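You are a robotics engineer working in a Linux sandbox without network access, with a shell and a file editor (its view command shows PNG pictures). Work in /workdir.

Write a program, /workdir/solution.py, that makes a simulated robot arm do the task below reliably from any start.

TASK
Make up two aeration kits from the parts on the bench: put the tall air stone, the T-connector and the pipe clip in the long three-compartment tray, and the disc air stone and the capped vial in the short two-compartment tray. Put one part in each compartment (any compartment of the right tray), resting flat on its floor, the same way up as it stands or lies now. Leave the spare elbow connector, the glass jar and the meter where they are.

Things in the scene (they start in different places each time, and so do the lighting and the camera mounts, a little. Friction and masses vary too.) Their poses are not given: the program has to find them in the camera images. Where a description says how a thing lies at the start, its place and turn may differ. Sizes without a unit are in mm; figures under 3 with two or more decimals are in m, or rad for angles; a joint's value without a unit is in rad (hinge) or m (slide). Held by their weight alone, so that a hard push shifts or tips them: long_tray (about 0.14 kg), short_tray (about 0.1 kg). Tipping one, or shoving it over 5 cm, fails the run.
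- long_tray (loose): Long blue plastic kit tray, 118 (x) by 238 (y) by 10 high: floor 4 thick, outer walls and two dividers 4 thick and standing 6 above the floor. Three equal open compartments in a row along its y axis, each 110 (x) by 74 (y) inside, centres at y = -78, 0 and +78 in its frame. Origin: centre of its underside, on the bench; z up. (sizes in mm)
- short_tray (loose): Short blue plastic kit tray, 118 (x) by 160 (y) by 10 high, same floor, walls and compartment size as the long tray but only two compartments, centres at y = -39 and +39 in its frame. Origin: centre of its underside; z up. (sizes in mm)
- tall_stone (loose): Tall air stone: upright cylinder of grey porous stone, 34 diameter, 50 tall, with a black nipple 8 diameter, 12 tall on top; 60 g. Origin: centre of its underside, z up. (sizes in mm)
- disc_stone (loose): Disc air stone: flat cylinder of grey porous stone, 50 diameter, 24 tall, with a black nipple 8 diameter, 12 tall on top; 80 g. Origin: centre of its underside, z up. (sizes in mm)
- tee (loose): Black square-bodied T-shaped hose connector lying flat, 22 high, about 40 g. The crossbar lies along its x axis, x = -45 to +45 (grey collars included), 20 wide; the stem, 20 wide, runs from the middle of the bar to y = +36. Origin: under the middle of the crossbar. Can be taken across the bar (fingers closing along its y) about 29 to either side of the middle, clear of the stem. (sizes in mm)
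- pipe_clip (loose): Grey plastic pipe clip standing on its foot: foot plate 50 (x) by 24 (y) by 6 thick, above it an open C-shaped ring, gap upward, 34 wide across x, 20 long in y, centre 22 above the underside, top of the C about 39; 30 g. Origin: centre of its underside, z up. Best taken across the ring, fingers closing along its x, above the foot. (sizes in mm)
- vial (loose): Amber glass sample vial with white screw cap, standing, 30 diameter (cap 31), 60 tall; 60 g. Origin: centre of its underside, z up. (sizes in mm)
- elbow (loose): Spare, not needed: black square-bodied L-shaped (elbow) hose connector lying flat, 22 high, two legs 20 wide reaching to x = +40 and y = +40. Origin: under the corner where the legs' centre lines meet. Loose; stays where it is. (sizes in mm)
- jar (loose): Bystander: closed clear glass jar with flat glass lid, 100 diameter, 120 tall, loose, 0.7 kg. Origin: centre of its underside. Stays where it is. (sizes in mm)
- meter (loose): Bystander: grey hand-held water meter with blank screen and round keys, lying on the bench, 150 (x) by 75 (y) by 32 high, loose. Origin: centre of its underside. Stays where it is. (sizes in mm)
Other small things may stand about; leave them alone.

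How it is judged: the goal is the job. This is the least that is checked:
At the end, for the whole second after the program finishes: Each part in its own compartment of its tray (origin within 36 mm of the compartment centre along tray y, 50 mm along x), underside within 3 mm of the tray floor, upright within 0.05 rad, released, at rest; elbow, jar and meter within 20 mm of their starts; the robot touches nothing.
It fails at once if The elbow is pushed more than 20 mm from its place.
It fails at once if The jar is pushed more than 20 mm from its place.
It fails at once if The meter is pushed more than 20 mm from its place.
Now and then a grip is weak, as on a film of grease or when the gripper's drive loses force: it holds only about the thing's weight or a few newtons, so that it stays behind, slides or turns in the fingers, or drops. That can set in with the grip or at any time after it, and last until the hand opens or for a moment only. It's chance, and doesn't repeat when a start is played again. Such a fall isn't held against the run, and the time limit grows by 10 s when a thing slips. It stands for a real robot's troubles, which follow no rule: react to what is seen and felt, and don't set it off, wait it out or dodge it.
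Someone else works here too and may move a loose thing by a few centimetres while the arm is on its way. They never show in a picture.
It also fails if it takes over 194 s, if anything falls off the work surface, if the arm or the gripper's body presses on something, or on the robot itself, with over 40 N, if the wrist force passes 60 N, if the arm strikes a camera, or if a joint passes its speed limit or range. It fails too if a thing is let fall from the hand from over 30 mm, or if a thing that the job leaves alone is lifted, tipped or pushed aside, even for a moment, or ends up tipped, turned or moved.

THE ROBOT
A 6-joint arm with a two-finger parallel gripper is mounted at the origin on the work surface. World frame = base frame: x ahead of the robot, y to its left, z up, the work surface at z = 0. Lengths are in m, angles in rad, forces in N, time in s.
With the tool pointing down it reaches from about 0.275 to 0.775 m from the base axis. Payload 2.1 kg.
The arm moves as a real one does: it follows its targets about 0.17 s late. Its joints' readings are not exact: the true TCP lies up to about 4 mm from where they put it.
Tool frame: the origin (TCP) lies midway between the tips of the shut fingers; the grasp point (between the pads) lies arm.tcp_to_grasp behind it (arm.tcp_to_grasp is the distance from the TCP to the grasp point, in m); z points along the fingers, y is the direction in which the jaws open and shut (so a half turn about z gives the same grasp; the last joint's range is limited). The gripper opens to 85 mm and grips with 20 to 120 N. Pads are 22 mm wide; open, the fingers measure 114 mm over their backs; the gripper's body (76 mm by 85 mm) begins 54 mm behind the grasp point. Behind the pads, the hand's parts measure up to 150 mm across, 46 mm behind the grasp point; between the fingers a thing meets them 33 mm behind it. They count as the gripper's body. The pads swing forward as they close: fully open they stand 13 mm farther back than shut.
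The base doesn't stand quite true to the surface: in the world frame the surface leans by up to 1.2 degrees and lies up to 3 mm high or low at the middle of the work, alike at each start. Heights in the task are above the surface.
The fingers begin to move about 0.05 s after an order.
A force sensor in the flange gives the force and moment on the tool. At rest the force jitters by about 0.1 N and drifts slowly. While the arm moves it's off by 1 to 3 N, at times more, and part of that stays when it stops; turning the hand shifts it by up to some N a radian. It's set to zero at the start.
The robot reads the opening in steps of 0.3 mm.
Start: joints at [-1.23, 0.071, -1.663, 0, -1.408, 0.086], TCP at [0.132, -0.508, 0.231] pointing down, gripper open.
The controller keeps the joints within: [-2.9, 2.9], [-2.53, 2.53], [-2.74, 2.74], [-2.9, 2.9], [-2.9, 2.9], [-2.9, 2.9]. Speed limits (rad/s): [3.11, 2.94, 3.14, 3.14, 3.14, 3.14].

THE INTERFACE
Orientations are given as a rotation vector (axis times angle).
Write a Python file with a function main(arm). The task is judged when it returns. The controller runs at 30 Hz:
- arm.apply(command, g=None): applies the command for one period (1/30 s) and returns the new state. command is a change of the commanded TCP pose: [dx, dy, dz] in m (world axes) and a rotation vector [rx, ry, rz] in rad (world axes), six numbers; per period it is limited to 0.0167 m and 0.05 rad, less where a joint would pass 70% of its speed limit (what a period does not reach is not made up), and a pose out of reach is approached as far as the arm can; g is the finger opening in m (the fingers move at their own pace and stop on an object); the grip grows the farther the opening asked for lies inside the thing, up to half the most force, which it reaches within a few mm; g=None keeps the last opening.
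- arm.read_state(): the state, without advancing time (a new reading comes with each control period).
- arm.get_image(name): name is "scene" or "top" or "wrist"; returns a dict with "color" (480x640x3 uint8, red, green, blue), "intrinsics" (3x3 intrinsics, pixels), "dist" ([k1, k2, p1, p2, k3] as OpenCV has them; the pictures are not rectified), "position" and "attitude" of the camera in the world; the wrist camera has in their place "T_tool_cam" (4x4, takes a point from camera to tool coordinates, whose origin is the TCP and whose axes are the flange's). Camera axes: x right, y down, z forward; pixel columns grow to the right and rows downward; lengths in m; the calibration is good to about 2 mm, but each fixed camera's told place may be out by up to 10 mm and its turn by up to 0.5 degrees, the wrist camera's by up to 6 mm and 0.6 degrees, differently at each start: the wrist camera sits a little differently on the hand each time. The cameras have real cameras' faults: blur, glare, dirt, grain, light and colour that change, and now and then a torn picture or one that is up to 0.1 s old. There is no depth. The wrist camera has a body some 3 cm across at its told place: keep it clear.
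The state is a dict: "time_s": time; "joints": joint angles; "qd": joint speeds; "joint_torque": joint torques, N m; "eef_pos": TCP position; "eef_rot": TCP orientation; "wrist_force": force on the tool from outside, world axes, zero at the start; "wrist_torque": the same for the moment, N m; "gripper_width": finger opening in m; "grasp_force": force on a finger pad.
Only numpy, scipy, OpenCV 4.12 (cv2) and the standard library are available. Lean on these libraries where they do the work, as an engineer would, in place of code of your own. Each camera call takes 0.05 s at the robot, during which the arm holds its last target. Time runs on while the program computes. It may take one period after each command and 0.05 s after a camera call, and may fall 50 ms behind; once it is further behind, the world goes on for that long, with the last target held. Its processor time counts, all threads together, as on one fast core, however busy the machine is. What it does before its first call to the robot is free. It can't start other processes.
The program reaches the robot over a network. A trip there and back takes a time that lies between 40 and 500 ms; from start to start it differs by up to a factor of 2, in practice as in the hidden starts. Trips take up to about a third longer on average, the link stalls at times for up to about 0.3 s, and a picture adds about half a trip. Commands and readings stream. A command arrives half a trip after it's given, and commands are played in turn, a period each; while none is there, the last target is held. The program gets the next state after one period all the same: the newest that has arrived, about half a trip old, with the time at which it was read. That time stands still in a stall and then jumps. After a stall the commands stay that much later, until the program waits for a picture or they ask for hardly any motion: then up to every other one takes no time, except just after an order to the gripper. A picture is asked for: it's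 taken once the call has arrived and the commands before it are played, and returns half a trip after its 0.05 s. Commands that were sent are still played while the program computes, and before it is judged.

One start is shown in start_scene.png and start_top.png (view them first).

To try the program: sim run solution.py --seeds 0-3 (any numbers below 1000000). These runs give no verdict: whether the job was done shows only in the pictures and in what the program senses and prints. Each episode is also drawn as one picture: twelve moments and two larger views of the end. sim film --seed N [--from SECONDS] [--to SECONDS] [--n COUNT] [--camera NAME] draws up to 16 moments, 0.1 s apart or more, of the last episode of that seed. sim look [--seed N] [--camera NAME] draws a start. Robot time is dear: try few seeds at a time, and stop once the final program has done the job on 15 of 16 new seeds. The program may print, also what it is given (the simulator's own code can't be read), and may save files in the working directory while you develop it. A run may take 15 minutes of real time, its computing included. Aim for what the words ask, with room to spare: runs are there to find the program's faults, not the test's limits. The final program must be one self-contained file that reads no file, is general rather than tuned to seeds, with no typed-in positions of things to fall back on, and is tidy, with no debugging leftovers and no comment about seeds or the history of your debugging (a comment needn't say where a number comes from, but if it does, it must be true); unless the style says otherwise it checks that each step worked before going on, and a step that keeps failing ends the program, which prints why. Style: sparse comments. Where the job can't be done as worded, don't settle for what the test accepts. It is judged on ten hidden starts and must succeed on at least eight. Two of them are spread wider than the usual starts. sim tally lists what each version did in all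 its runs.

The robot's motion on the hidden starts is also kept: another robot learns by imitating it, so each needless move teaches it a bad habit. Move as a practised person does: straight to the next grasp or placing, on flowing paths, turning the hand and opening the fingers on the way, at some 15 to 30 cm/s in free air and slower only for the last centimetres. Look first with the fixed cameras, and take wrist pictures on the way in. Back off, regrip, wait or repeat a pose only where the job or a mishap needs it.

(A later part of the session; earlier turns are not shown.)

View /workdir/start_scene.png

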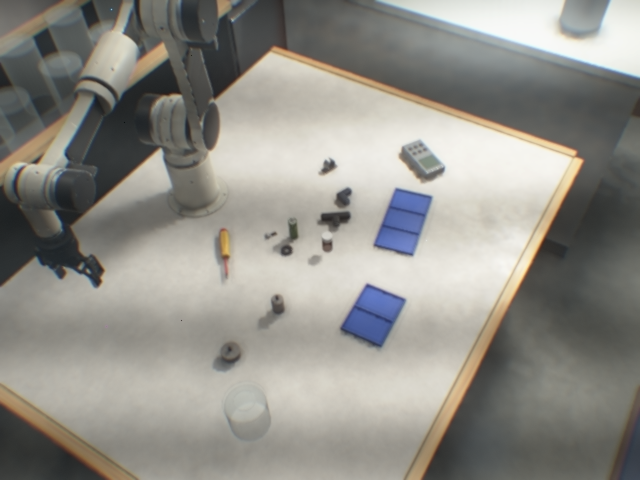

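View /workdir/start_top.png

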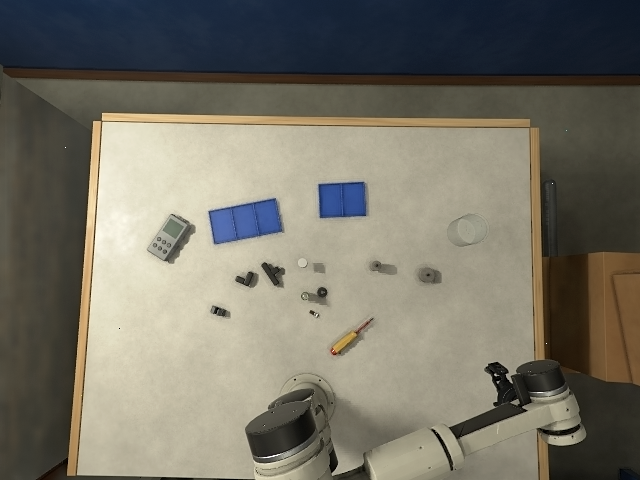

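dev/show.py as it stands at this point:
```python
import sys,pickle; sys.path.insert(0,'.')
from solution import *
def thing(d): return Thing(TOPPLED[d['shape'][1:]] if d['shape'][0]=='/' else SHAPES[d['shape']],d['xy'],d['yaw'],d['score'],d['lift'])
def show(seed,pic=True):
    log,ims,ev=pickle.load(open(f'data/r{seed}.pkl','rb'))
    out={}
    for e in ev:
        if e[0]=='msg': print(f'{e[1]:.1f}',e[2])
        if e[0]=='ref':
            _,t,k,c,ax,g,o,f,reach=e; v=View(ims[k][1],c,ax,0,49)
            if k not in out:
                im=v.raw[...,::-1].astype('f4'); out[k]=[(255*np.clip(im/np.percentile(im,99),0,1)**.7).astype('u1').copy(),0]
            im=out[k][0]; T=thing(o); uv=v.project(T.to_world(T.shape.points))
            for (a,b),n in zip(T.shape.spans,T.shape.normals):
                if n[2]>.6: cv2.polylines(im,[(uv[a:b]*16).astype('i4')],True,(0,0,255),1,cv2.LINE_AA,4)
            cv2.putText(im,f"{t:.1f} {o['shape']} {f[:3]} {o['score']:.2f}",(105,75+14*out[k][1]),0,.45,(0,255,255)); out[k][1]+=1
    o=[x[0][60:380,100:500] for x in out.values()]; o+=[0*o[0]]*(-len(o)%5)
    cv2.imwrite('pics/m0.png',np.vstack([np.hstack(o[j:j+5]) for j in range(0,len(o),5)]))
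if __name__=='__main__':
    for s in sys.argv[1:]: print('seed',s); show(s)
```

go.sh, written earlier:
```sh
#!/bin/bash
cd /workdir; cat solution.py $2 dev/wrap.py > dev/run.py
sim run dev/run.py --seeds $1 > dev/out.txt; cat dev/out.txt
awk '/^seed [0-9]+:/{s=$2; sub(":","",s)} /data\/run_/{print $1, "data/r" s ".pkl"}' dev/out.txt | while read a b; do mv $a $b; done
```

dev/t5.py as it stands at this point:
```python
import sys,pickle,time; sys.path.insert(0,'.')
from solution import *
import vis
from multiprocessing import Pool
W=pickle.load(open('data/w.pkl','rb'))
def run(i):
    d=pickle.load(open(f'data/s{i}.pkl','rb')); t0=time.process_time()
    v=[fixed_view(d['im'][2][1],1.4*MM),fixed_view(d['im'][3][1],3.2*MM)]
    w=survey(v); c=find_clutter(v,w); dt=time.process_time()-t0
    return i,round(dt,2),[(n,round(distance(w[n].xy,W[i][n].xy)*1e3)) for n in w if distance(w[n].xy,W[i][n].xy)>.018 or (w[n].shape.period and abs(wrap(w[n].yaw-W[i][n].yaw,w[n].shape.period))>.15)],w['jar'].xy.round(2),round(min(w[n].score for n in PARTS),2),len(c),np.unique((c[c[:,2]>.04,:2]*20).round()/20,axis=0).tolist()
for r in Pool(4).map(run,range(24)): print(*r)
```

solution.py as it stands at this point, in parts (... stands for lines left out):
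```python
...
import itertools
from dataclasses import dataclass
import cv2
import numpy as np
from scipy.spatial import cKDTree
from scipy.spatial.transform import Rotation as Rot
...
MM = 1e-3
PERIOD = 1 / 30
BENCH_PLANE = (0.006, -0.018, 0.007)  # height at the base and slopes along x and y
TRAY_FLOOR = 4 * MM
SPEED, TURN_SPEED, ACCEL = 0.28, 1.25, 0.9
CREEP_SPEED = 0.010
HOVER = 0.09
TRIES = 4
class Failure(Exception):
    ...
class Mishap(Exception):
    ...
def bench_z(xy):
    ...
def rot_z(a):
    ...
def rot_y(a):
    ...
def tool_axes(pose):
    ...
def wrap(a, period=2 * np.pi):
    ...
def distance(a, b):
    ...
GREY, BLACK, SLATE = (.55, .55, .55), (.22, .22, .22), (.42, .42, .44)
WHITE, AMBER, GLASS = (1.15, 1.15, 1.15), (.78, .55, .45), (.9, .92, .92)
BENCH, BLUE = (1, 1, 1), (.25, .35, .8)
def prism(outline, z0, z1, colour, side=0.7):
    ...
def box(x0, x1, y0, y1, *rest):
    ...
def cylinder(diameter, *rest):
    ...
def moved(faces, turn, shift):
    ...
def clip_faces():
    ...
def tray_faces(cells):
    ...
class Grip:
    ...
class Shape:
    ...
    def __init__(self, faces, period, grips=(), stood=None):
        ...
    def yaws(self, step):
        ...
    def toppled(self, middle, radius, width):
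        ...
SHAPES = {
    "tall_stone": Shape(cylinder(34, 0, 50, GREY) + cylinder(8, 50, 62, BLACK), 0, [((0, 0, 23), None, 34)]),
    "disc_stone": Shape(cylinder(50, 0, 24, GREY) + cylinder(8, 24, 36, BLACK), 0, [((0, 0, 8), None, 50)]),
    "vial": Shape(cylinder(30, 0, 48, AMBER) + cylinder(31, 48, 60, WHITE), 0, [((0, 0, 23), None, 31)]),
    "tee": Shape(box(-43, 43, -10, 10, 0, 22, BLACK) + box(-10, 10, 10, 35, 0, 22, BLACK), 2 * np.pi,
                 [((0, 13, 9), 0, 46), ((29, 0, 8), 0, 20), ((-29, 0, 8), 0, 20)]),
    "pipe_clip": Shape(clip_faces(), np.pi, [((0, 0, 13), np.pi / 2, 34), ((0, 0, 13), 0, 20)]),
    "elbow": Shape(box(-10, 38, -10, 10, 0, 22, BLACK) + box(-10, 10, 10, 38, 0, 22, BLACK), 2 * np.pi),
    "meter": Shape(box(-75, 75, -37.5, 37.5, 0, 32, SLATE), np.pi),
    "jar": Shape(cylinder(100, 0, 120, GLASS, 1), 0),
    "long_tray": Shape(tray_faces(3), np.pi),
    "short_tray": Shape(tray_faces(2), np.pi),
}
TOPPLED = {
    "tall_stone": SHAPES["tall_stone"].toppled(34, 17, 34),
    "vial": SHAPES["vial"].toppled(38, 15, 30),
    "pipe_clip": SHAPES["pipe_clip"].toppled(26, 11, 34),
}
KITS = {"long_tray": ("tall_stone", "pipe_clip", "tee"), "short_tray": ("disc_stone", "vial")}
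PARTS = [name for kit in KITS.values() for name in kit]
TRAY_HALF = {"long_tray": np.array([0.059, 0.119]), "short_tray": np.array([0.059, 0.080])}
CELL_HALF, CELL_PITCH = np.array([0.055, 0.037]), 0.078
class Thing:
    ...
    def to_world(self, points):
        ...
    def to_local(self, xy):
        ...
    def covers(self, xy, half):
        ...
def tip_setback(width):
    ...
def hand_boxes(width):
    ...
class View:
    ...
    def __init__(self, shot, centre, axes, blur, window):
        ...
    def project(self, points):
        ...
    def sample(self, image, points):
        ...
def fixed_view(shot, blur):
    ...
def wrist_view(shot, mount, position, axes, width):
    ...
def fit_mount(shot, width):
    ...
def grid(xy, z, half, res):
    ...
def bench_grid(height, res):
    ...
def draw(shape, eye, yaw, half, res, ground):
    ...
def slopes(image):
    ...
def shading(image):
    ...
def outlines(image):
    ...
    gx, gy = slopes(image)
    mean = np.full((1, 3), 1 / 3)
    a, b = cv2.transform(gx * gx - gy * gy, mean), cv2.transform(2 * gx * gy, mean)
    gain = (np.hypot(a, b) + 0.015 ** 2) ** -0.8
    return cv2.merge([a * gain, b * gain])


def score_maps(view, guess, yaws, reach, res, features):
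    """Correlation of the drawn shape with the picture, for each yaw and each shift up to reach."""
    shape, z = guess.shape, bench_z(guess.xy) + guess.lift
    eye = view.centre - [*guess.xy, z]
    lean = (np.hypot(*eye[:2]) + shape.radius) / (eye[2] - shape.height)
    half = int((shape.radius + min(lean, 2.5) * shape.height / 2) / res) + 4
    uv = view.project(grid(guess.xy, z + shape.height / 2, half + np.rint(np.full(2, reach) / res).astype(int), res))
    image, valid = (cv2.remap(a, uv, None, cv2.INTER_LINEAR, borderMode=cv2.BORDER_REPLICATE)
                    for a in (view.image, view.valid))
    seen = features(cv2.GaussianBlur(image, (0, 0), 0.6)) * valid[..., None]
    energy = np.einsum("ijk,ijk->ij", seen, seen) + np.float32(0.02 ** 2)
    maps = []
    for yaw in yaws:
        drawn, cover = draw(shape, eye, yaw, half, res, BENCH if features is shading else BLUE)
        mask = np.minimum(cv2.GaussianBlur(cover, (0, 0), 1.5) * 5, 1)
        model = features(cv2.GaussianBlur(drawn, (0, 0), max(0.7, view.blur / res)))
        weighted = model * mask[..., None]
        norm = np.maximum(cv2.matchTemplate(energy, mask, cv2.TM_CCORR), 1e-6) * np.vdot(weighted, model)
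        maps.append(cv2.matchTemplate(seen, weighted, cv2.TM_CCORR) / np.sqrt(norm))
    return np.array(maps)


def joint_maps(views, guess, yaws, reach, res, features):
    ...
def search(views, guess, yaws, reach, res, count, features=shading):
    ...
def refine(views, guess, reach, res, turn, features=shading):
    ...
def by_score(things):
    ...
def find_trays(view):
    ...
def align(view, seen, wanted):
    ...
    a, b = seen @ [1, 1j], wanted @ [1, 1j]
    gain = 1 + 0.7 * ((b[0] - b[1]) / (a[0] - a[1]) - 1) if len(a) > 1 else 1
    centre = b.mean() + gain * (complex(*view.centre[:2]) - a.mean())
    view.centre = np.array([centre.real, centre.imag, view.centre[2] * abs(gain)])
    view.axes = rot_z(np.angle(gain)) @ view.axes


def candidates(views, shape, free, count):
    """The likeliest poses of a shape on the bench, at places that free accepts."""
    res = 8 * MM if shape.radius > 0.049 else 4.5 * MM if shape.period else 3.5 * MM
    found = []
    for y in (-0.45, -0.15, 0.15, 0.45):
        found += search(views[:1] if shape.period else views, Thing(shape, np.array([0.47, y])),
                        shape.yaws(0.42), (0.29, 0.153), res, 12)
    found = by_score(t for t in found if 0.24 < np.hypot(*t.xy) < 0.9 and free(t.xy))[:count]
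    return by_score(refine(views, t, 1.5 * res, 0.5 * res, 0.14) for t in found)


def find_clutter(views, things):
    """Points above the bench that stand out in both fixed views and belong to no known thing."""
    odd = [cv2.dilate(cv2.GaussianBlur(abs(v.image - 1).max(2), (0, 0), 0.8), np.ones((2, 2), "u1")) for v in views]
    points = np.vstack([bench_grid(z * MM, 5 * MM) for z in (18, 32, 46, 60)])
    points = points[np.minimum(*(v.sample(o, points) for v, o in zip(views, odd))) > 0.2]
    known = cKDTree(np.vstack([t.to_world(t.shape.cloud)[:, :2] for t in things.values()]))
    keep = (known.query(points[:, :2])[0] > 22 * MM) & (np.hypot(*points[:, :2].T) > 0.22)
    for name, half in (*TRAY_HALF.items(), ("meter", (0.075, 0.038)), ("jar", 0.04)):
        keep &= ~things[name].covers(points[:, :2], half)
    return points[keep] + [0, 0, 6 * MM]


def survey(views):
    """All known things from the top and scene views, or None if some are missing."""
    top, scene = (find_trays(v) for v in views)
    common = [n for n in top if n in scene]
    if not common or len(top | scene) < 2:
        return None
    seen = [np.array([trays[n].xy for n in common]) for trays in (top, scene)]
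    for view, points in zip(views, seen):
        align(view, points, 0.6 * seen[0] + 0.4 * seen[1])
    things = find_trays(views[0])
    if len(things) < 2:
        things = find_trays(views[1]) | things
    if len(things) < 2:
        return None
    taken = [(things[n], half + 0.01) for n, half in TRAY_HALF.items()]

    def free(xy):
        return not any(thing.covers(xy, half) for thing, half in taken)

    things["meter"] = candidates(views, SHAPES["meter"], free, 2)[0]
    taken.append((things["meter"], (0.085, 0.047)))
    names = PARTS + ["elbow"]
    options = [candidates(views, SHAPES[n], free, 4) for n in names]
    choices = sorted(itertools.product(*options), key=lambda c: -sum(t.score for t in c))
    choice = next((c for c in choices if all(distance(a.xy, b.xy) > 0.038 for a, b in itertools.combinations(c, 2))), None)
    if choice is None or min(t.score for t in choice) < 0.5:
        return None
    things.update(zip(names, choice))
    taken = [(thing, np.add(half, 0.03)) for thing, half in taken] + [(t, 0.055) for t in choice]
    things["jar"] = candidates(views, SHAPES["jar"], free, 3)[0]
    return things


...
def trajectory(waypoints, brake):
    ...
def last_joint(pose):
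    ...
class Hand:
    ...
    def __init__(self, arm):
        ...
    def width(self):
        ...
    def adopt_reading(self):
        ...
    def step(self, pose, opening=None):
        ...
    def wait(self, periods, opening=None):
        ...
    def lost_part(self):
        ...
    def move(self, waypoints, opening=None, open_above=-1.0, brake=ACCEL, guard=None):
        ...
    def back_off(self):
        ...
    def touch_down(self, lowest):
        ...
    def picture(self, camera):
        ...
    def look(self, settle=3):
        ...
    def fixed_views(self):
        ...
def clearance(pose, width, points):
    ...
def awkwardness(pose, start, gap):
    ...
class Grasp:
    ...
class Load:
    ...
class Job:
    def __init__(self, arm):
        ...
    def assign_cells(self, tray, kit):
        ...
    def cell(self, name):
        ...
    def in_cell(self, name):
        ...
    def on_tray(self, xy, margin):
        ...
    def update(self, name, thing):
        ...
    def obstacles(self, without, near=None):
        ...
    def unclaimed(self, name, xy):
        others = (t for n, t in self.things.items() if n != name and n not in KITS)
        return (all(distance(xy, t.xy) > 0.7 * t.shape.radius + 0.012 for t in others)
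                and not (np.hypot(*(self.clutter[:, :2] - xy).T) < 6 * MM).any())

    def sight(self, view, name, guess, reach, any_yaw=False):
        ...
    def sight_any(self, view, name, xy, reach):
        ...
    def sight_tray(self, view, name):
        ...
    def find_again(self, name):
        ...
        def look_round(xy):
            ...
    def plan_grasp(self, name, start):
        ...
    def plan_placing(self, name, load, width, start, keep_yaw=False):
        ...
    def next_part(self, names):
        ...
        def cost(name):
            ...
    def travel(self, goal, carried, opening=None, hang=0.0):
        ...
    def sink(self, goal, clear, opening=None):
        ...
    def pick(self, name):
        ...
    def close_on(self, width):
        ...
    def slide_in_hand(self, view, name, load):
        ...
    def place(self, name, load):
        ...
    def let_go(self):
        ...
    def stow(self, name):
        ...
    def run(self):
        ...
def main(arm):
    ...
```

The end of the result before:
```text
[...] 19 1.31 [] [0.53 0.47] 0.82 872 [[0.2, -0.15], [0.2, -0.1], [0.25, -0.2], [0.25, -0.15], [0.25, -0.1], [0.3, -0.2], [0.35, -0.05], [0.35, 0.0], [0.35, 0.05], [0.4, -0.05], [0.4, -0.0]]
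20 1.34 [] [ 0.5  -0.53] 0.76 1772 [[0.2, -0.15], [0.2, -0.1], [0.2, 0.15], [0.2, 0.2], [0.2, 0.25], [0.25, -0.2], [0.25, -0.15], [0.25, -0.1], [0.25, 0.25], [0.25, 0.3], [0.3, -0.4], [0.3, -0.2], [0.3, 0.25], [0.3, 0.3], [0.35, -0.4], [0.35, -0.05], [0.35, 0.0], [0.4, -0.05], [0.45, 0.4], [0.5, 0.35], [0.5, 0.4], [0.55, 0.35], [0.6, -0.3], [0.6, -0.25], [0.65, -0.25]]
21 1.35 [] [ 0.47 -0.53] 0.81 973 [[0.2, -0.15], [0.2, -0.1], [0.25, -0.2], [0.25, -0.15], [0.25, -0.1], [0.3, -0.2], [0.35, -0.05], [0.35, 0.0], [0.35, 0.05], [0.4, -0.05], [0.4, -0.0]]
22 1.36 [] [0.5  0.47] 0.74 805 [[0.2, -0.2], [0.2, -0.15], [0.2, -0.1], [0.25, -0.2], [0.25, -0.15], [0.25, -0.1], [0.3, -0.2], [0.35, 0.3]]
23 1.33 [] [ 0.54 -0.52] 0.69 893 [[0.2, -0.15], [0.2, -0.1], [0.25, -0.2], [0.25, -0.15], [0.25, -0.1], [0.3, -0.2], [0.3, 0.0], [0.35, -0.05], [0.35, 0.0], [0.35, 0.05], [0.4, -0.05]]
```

```bash
cd /workdir; python - <<'E'
s=open('solution.py').read()
s=s.replace('''def score_maps(''','''def faint_edges(image):
    """Features for clear glass: weak but sharp edges, without the slopes of soft shadows."""
    grey = cv2.transform(image, np.full((1, 3), 1 / 3))
    gx, gy = slopes(grey - cv2.GaussianBlur(grey, (0, 0), 2.5))
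    gain = 1 / np.sqrt(gx * gx + gy * gy + 0.01 ** 2) ** 0.7
    return cv2.merge([gx * gain, gy * gain])


def score_maps(''')
s=s.replace("BENCH if features is shading else BLUE","BLUE if features is outlines else BENCH")
s=s.replace('''def candidates(views, shape, free, count):''','''def candidates(views, shape, free, count, features=shading):''')
s=s.replace('''    res = 8 * MM if shape.radius > 0.049 else 4.5 * MM if shape.period else 3.5 * MM''','''    res = 10 * MM if shape.radius > 0.06 else 4.5 * MM if shape.radius > 0.035 else 3.5 * MM''')
s=s.replace("(0.29, 0.153), res, 12)","(0.29, 0.153), res, 12, features)").replace("0.5 * res, 0.14) for","0.55 * res, 0.14, features) for")
s=s.replace('''SHAPES["jar"], free, 3)''','''SHAPES["jar"], free, 3, faint_edges)''').replace("SHAPES[n], free, 4)","SHAPES[n], free, 7 if n == \"pipe_clip\" else 4)")
s=s.replace('''    odd = [cv2.dilate(cv2.GaussianBlur(abs(v.image - 1).max(2), (0, 0), 0.8), np.ones((2, 2), "u1")) for v in views]
''','''    odd = [cv2.GaussianBlur(abs((v.raw + np.float32(2)) / (cv2.medianBlur(v.raw, 25) + np.float32(2)) - 1).max(2),
                            (0, 0), 0.7) for v in views]
''')
s=s.replace('''    points = np.vstack([bench_grid(z * MM, 5 * MM) for z in (18, 32, 46, 60)])
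    points = points[np.minimum(*(v.sample(o, points) for v, o in zip(views, odd))) > 0.2]
''','''    levels = [bench_grid(z * MM, 5 * MM) for z in (8, 20, 32, 44, 56)]
    filled = [np.minimum(*(v.sample(o, level) for v, o in zip(views, odd))) > 0.16 for level in levels]
    points = np.array(levels)[1:][np.logical_and.accumulate(filled)[1:]]
''').replace("return points[keep] + [0, 0, 6 * MM]","return points[keep] + [0, 0, 10 * MM]").replace('''("meter", (0.075, 0.038))''','''("meter", (0.1, 0.065))''')
open('solution.py','w').write(s)
s=open('dev/t5.py').read()
s=s.replace("    return i,","""    im=np.clip(v[0].sample(v[0].image,bench_grid(.015,.002))[:270,:,::-1]*200,0,255).astype('u1').copy()
    for p in c[np.argsort(c[:,2])]: cv2.circle(im,(int((p[1]+.62)/.002),int((p[0]-.18)/.002)),1,(0,0,255) if p[2]>.05 else (0,200,0),-1)
    p=w['jar'].xy; cv2.circle(im,(int((p[1]+.62)/.002),int((p[0]-.18)/.002)),25,(255,0,0))
    return im,i,""").replace(",np.unique((c[c[:,2]>.04,:2]*20).round()/20,axis=0).tolist()",",round(w['jar'].score,2)")
s=s[:s.index('for r in Pool')]+"""R=Pool(4).map(run,range(24))
for r in R: print(*r[1:])
cv2.imwrite('pics/m0.png',np.vstack([np.hstack([x[0] for x in R[j:j+3]]) for j in range(0,24,3)]))
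"""
open('dev/t5.py','w').write(s)
E
OMP_NUM_THREADS=1 python dev/t5.py
```

View /workdir/pics/m0.png

```text
0 1.59 [] [0.58 0.45] 0.81 632 0.55
1 1.6 [] [0.56 0.5 ] 0.69 627 0.53
2 1.59 [] [0.55 0.51] 0.75 724 0.52
3 1.47 [] [ 0.5  -0.48] 0.69 576 0.49
4 1.64 [('jar', 537)] [ 0.5  -0.47] 0.79 500 0.47
5 1.59 [] [ 0.51 -0.44] 0.84 495 0.43
6 1.58 [] [0.5  0.49] 0.83 494 0.51
7 1.59 [] [ 0.5  -0.47] 0.85 581 0.53
8 1.57 [] [ 0.54 -0.49] 0.73 466 0.46
9 1.55 [] [ 0.6  -0.46] 0.84 651 0.48
10 1.51 [('jar', 303)] [ 0.54 -0.5 ] 0.79 728 0.46
11 1.57 [('jar', 427)] [0.48 0.5 ] 0.75 370 0.52
12 1.48 [] [ 0.5  -0.54] 0.72 632 0.53
13 1.7 [] [0.56 0.49] 0.83 749 0.54
14 1.59 [] [0.57 0.52] 0.78 594 0.52
15 1.57 [] [ 0.51 -0.5 ] 0.76 542 0.53
16 1.56 [] [0.56 0.55] 0.68 517 0.5
17 1.53 [] [ 0.54 -0.48] 0.85 730 0.54
18 1.52 [] [0.52 0.54] 0.82 464 0.56
19 1.54 [] [0.53 0.47] 0.82 608 0.56
20 1.72 [] [ 0.5  -0.53] 0.74 589 0.55
21 1.73 [] [ 0.47 -0.53] 0.81 623 0.57
22 1.55 [] [0.5  0.47] 0.74 528 0.56
23 1.56 [] [ 0.54 -0.52] 0.7 627 0.52
```

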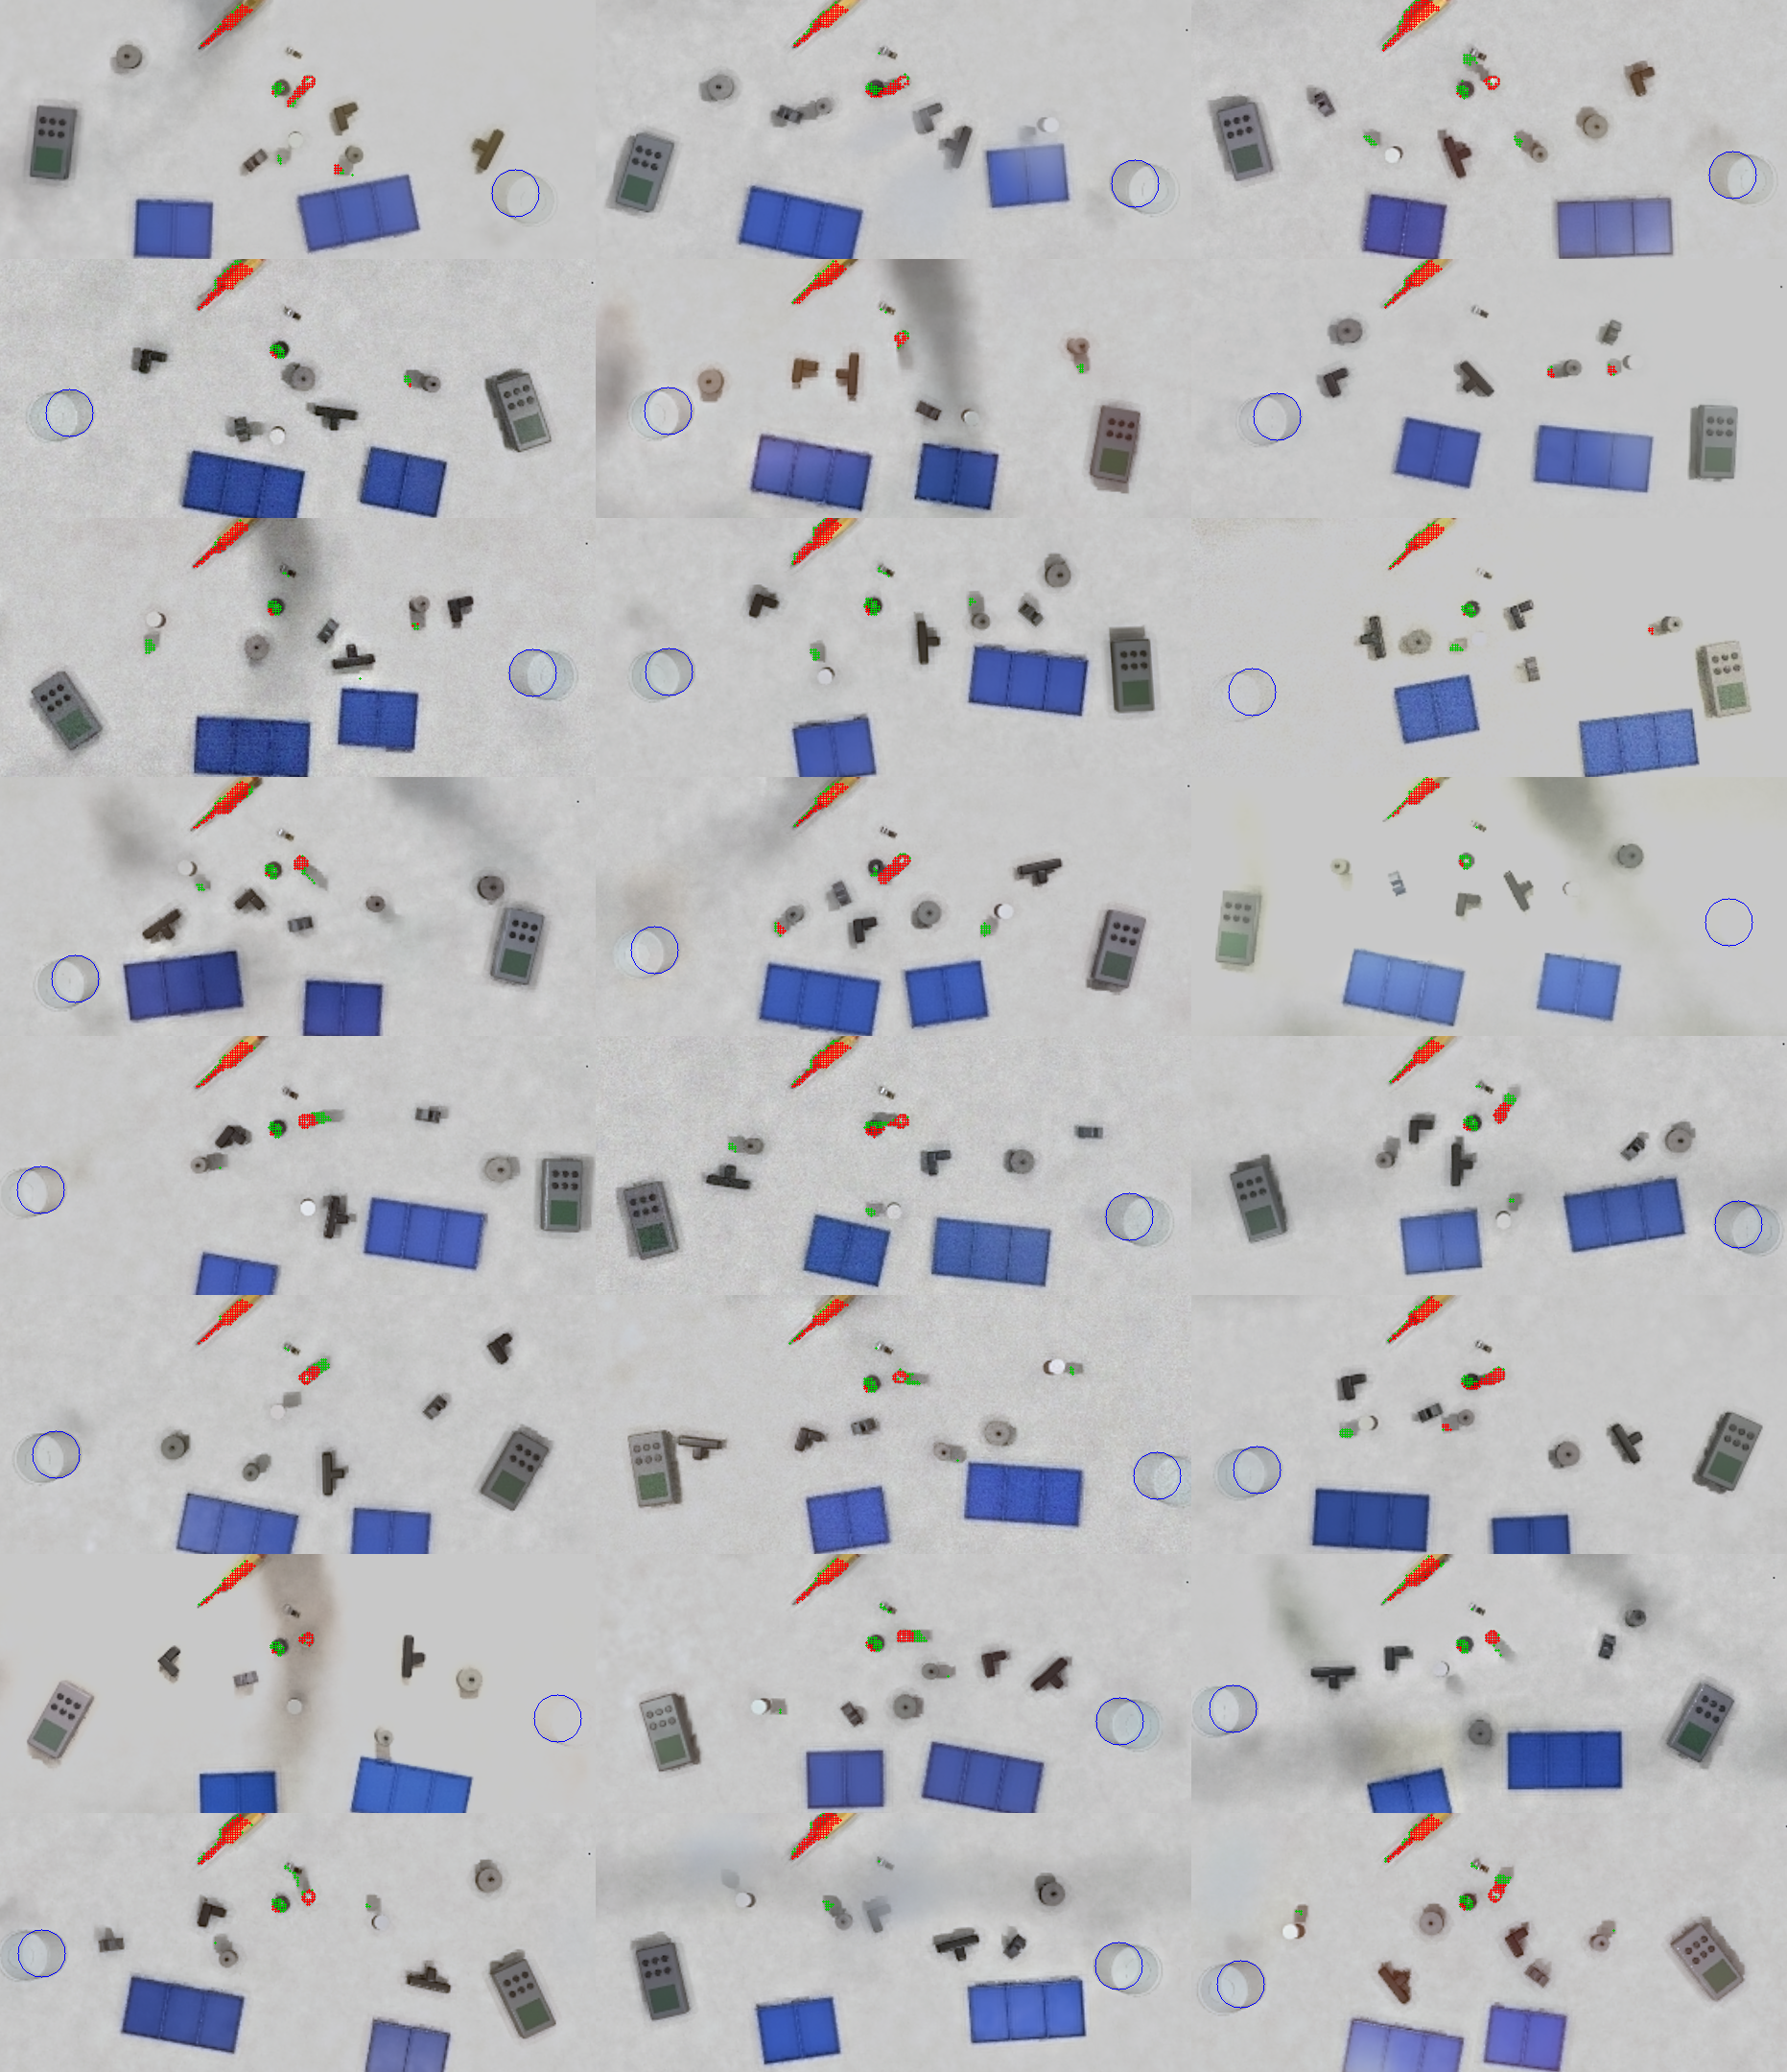

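```bash
cd /workdir; python - <<'E'
s=open('solution.py').read()
a=s.index("    levels = [bench_grid");b=s.index("def survey")
s=s[:a]+'''    levels = np.array([bench_grid(z * MM, 5 * MM) for z in (8, 20, 32, 44, 56)])
    filled = np.logical_and.accumulate([np.minimum(*(v.sample(o, level) for v, o in zip(views, odd))) > 0.16
                                        for level in levels])
    xy = levels[0, ..., :2]
    known = cKDTree(np.vstack([t.to_world(t.shape.cloud)[:, :2] for t in things.values()]))
    ground = filled[1] & (np.hypot(xy[..., 0], xy[..., 1]) > 0.22)
    ground[ground] = known.query(xy[ground])[0] > 16 * MM
    for name, half in (*TRAY_HALF.items(), ("meter", (0.1, 0.065)), ("jar", 0.04)):
        ground &= ~things[name].covers(xy, half)
    count, labels = cv2.connectedComponents(ground.astype("u1"))
    for patch in (labels == k for k in range(1, count)):
        is_shadow = any(distance(xy[patch].mean(0), things[n].xy) < 0.056 for n in ("tall_stone", "vial"))
        if is_shadow or patch.sum() < 4:
            ground &= ~patch
    return levels[1:][filled[1:] & ground] + [0, 0, 10 * MM]


'''+s[b:]
s=s.replace('''        return (all(distance(xy, t.xy) > 0.7 * t.shape.radius + 0.012 for t in others)
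                and not (np.hypot(*(self.clutter[:, :2] - xy).T) < 6 * MM).any())
''','''        return (all(distance(xy, t.xy) > 0.5 * t.shape.radius + 0.018 for t in others)
                and (np.hypot(*(self.clutter[:, :2] - xy).T) < 12 * MM).sum() < 15)
''')
open('solution.py','w').write(s)
E
dev/go.sh 1; python dev/show.py 1
```

View /workdir/pics/m0.png

```text
seed 1: ran (50.82 s, 1.78 s of it while the program computed)
  peaks (forces smoothed over 0.04 s; joint_speed as a share of its limit): {'wrist_N': 22.78, 'joint_speed': 0.47}
  printed:
    25.3 tall_stone: it isn't standing where it was put
    35.1 vial: it isn't standing where it was put
    47.2 tee: it isn't standing where it was put
    49.4 Both kits are made up.
    /workdir/data/run_215670318.pkl
seed 1 drawn, picture: /workdir/pics/film_27_1.png
1 run
seed 1
3.1 upd disc_stone [ 298.9 -365.4] d=[  0.9 -12.3] s=0.17
4.5 closed w=47.7 f=60 q6=0.53 gap=1000
6.5 upd short_tray [ 661.9 -276.7] d=[ 2.1 -3.1] s=0.49
6.5 inhand 0.025 s=0.34 d=[-1.4 -0.1]
9.9 touch True dz=1.8
10.2 placed disc_stone s=0.39 off=[-1.7 -0.6]
12.2 upd pipe_clip [ 514.4 -101.2] d=[-3.3  3.3] s=0.05
13.5 closed w=32.6 f=59 q6=2.34 gap=16
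15.3 upd long_tray [630.5 114.3] d=[ 5.7 -1. ] s=0.57
15.3 inhand 0.0 s=0.43 d=[-0.5  0.2]
17.0 touch True dz=-4.3
17.4 placed pipe_clip s=0.36 off=[1.2 0.3]
18.9 upd tall_stone [500.9 101.1] d=[-5. -2.] s=0.16
20.1 closed w=32.2 f=58 q6=1.66 gap=17
21.5 upd long_tray [631.4 110.5] d=[ 0.9 -3.8] s=0.44
21.5 inhand 0.025 s=0.33 d=[-2.4 -0.6]
24.9 touch True dz=1.3
25.3 ** tall_stone: it isn't standing where it was put
28.4 upd vial [470.3 -17.9] d=[0.1 1.8] s=0.19
29.6 closed w=29.6 f=58 q6=0.96 gap=16
31.4 upd short_tray [ 664.5 -275.8] d=[2.6 0.9] s=0.68
31.4 inhand 0.025 s=0.24 d=[-0.4 -0. ]
34.8 touch True dz=1.1
35.1 ** vial: it isn't standing where it was put
39.9 upd tee [501.  388.1] d=[ 8.5 -1.3] s=0.05
41.2 closed w=18.4 f=62 q6=1.24 gap=17
43.4 upd long_tray [631.9 120.1] d=[0.5 9.6] s=0.57
43.4 inhand 0.025 s=0.44 d=[-5.9  0.6]
46.9 touch True dz=1.6
47.2 ** tee: it isn't standing where it was put
49.4 ** Both kits are made up.
```

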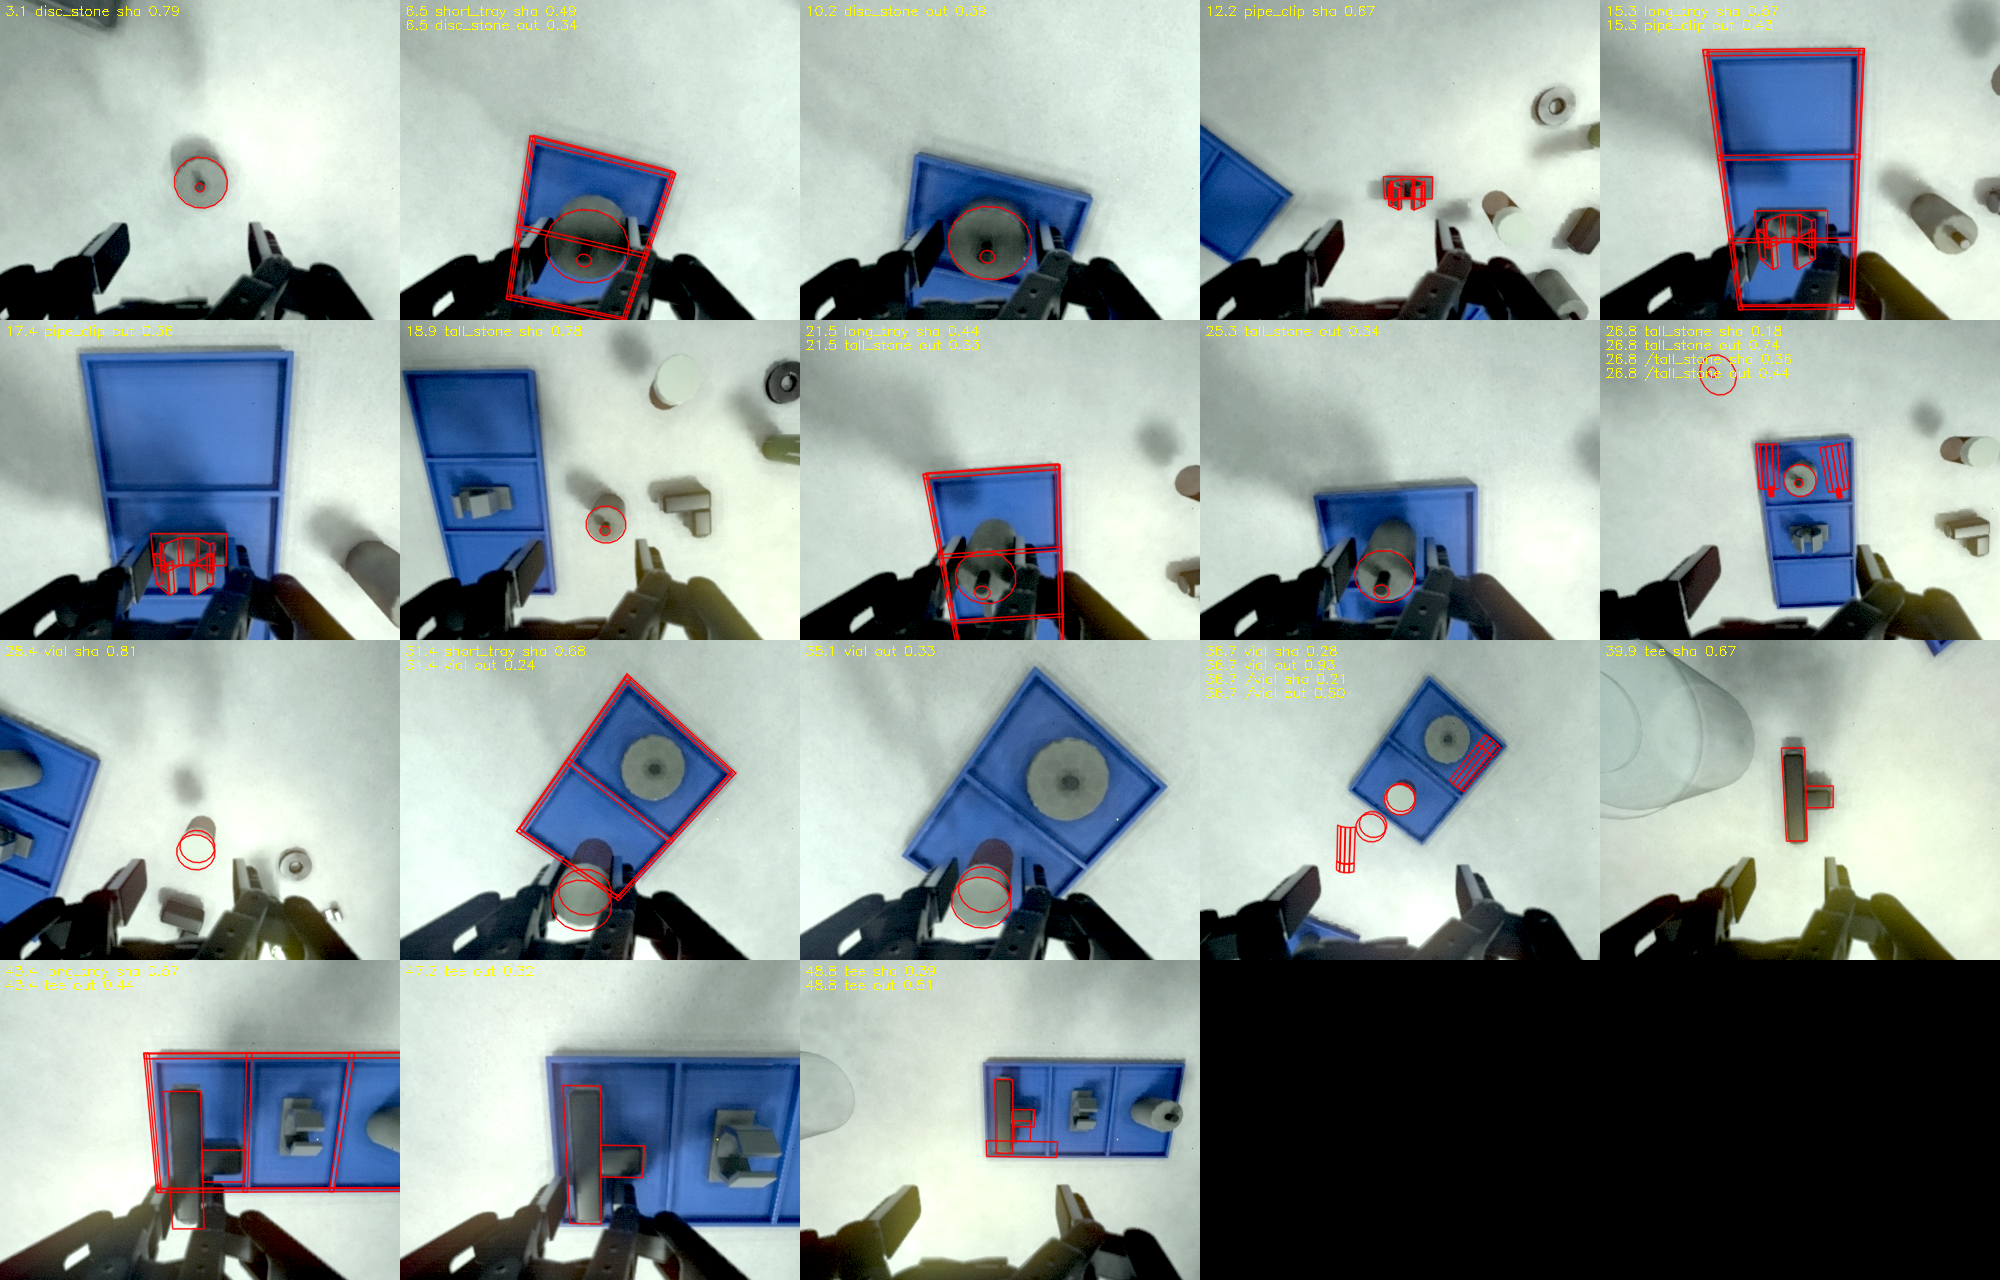

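```bash
cd /workdir; cat > dev/grip.py <<'E'
def DEVMAIN(arm):
    j=Job(arm); h=j.hand
    for n in ['tall_stone','tee','pipe_clip']:
        j.pick(n); w=h.width; out=[]
        for d in (4,3,2,1.5,1,.5,0,-.5):
            h.wait(7,w-d*MM); out.append((d,round(h.width*1e3,1),round(h.state['grasp_force'])))
        print(f'{n} {w} {out}')
        d=min(out,key=lambda o:abs(o[2]-25))[0]; h.wait(8,w-d*MM); out=[]
        for i in range(30):
            h.step(h.pose-[0,0,.0002,0,0]); out.append(round(h.state['wrist_force'][2]))
            if out[-1]>42: break
        print(f"{h.state['grasp_force']} {out}"); h.back_off(); j.let_go()
E
dev/go.sh 2 dev/grip.py; python - <<'E'
import pickle,numpy as np
np.set_printoptions(precision=1,suppress=True,linewidth=200)
log,ims,ev=pickle.load(open('data/r1.pkl','rb'))
for a,b in ((13,14),(15.3,17.3)):
  for c,g,s in [l for l in log if a<l[2]['time_s']<b][::2]: print(round(s['time_s'],2),round(c[2]*1e3,1),g,s['eef_pos']*1e3,s['wrist_force'],round(s['gripper_width']*1e3,1),round(s['grasp_force']))
E
```

```text
seed 2: ran (39.58 s, 2.23 s of it while the program computed)
  peaks (forces smoothed over 0.04 s; joint_speed as a share of its limit): {'wrist_N': 53.27, 'joint_speed': 0.39}; upsets: ['tall_stone was moved 19 mm at 4.4 s']
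  printed:
    Traceback (most recent call last):
      File "/workdir/dev/run.py", line 1012, in main
        try: G.get('DEVMAIN',_main)(r)
             ~~~~~~~~~~~~~~~~~~~~~~^^^
      File "/workdir/dev/run.py", line 964, in DEVMAIN
        j.pick(n); w=h.width; out=[]
        ~~~~~~^^^
      File "/workdir/dev/run.py", line 848, in pick
        self.find_again(name)
        ~~~~~~~~~~~~~~~^^^^^^
      File "/workdir/dev/run.py", line 758, in find_again
        raise Failure(f"the {name} can't be found in a pose from which it can be taken")
    program.Failure: the pipe_clip can't be found in a pose from which it can be taken
    8.4 tall_stone 0.032242 [(4, 32.2, 58), (3, 32.2, 58), (2, 32.2, 58), (1.5, 32.2, 58), (1, 32.2, 58), (0.5, 32.2, 58), (0, 32.6, 49), (-0.5, 32.9, 30)]
    9.4 34.14260256802663 [7, 7, 7, 7, 7, 7, 9, 12, 14, 16, 19, 22, 25, 28, 30, 32, 35, 37, 40, 42, 44]
    14.4 tee 0.042112 [(4, 42.1, 60), (3, 42.1, 60), (2, 42.1, 60), (1.5, 43.1, 23), (1, 43.8, 13), (0.5, 42.8, 49), (0, 42.8, 49), (-0.5, 42.8, 44)]
    15.3 61.015217900276184 [18, 18, 18, 18, 18, 18, 18, 18, 18, 18, 19, 22, 25, 27, 30, 33, 35, 38, 40, 41, 43]
    Traceback (most recent call last):
      File "/workdir/dev/run.py", line 1012, in main
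        try: G.get('DEVMAIN',_main)(r)
             ~~~~~~~~~~~~~~~~~~~~~~^^^
      File "/workdir/dev/run.py", line 964, in DEVMAIN
        j.pick(n); w=h.width; out=[]
        ~~~~~~^^^
      File "/workdir/dev/run.py", line 848, in pick
        self.find_again(name)
        ~~~~~~~~~~~~~~~^^^^^^
      File "/workdir/dev/run.py", line 758, in find_again
        raise Failure(f"the {name} can't be found in a pose from which it can be taken")
    program.Failure: the pipe_clip can't be found in a pose from which it can be taken
    
    /workdir/data/run_215790695.pkl
seed 2 drawn, picture: /workdir/pics/film_28_2.png
1 run
13.03 0.0 None [ 514.  -101.4   16.9] [-7.2 -0.1  0.7] 59.9 0
13.09 0.0 0.018000000000000002 [ 514.1 -101.4   13. ] [-6.3  1.  -0.4] 59.9 0
13.16 0.0 0.018000000000000002 [ 514.2 -101.4   10.5] [-7.3 -0.5  0.1] 59.9 0
13.22 0.0 0.018000000000000002 [ 514.4 -101.4    9.4] [-6.6 -0.2  0.1] 57.6 0
13.29 0.0 0.018000000000000002 [ 514.6 -101.4    9. ] [-6.4  0.3  0.4] 48.0 0
13.36 0.0 0.018000000000000002 [ 514.7 -101.4    8.9] [-6.3  0.   0.6] 38.2 0
13.43 0.0 0.018000000000000002 [ 515.  -101.4    9.2] [-8.6 -0.5 10.8] 32.6 59
13.49 0.5 None [ 515.  -101.4    9.2] [-7.4 -0.1 11.5] 32.6 59
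13.56 2.4 None [ 515.  -101.4    9.2] [-7.4 -0.  11.7] 32.6 59
13.62 4.4 None [ 515.1 -101.4    9.2] [-6.6  0.3  5.1] 32.6 60
13.69 6.3 None [ 515.  -101.4    9.2] [-5.8  0.1  0.2] 33.9 11
13.76 8.3 None [ 513.9 -101.3   10.5] [-5.8  0.3 -1.2] 33.9 8
13.82 8.2 None [ 512.7 -101.1   15. ] [-5.8  0.3 -2.8] 33.9 8
13.89 6.3 None [ 512.6 -101.1   24. ] [-7.2 -1.2 -2. ] 33.9 8
13.96 4.8 None [ 513.3 -101.    37.2] [-7.1  0.7 -0.2] 33.9 7
15.34 -0.4 None [624.6 114.2  55.6] [ 0.1 -0.1 -0.9] 33.9 7
15.41 -2.0 None [625.1 114.4  55.6] [ 0.2  0.1 -0.2] 33.9 7
15.47 -4.1 None [625.3 114.6  55.4] [ 0.  -0.3  0. ] 33.9 7
15.54 -4.0 None [625.8 114.8  54.7] [-0.4 -0.  -0.4] 33.9 7
15.61 -3.2 None [627.4 115.2  52.6] [-0.6 -0.1 -0.2] 33.9 7
15.68 -2.5 None [629.4 115.2  47.8] [-0.2  0.8  0.6] 33.9 7
15.74 -1.7 None [630.1 114.9  40.4] [-0.6  1.3 -0.9] 33.9 7
15.81 -1.0 None [630.4 114.6  33. ] [ 0.7  0.4 -1.3] 33.9 7
15.88 -0.2 None [630.4 114.4  26.7] [-0.6 -0.3 -0.4] 33.9 7
15.94 -0.3 None [630.2 114.2  21.9] [ 0.6 -0.3 -0.2] 33.9 7
16.01 -0.3 None [630.2 114.2  18.7] [-0.2 -0.7  0.2] 33.9 7
16.07 -0.3 None [630.4 114.2  17. ] [-0.4 -0.6 -0.2] 33.9 7
16.14 -0.3 None [630.6 114.3  16.1] [-0.2 -0.6 -0.2] 33.9 7
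16.21 -0.3 None [630.8 114.3  15.5] [-0.4 -0.3  0.1] 33.9 7
16.27 -0.3 None [630.8 114.3  14.8] [-0.2  0.6  0. ] 33.9 7
16.34 -0.3 None [630.8 114.3  14. ] [-0.1 -0.1  0.1] 33.9 7
16.41 -0.3 None [630.7 114.2  13.2] [-0.2 -0.3  0.1] 33.9 7
16.48 -0.3 None [630.7 114.2  12.4] [-0.3 -0.3  0.6] 33.9 8
16.54 -0.3 None [630.7 114.2  11.8] [-0.5  0.3  1.3] 33.9 8
16.61 -0.3 None [630.7 114.2  11.1] [-0.2  0.4  1.2] 33.9 8
16.68 -0.3 None [630.7 114.2  10.4] [-0.6  0.3  1.5] 33.9 8
16.74 -0.3 None [630.7 114.2   9.6] [-0.1  0.5  1.6] 33.9 8
16.81 -0.3 None [630.6 114.2   8.9] [-0.3  0.1  1.1] 33.9 8
16.88 -0.3 None [630.6 114.2   8.2] [0.1 0.4 0.8] 33.9 8
16.94 -0.3 None [630.6 114.2   7.5] [0.1 0.3 1.3] 33.9 8
17.01 -0.3 None [630.7 114.1   7.1] [-2.   0.7 17.6] 32.9 61
17.07 0.0 0.045899999999999996 [630.7 114.1   7.1] [-2.8  0.7 17.2] 32.9 61
17.14 0.0 0.045899999999999996 [630.7 114.1   7.1] [-4.6  0.8 22.7] 32.9 62
17.21 0.0 0.045899999999999996 [630.7 114.1   6.8] [-1.8  0.3 -0.6] 35.2 0
```

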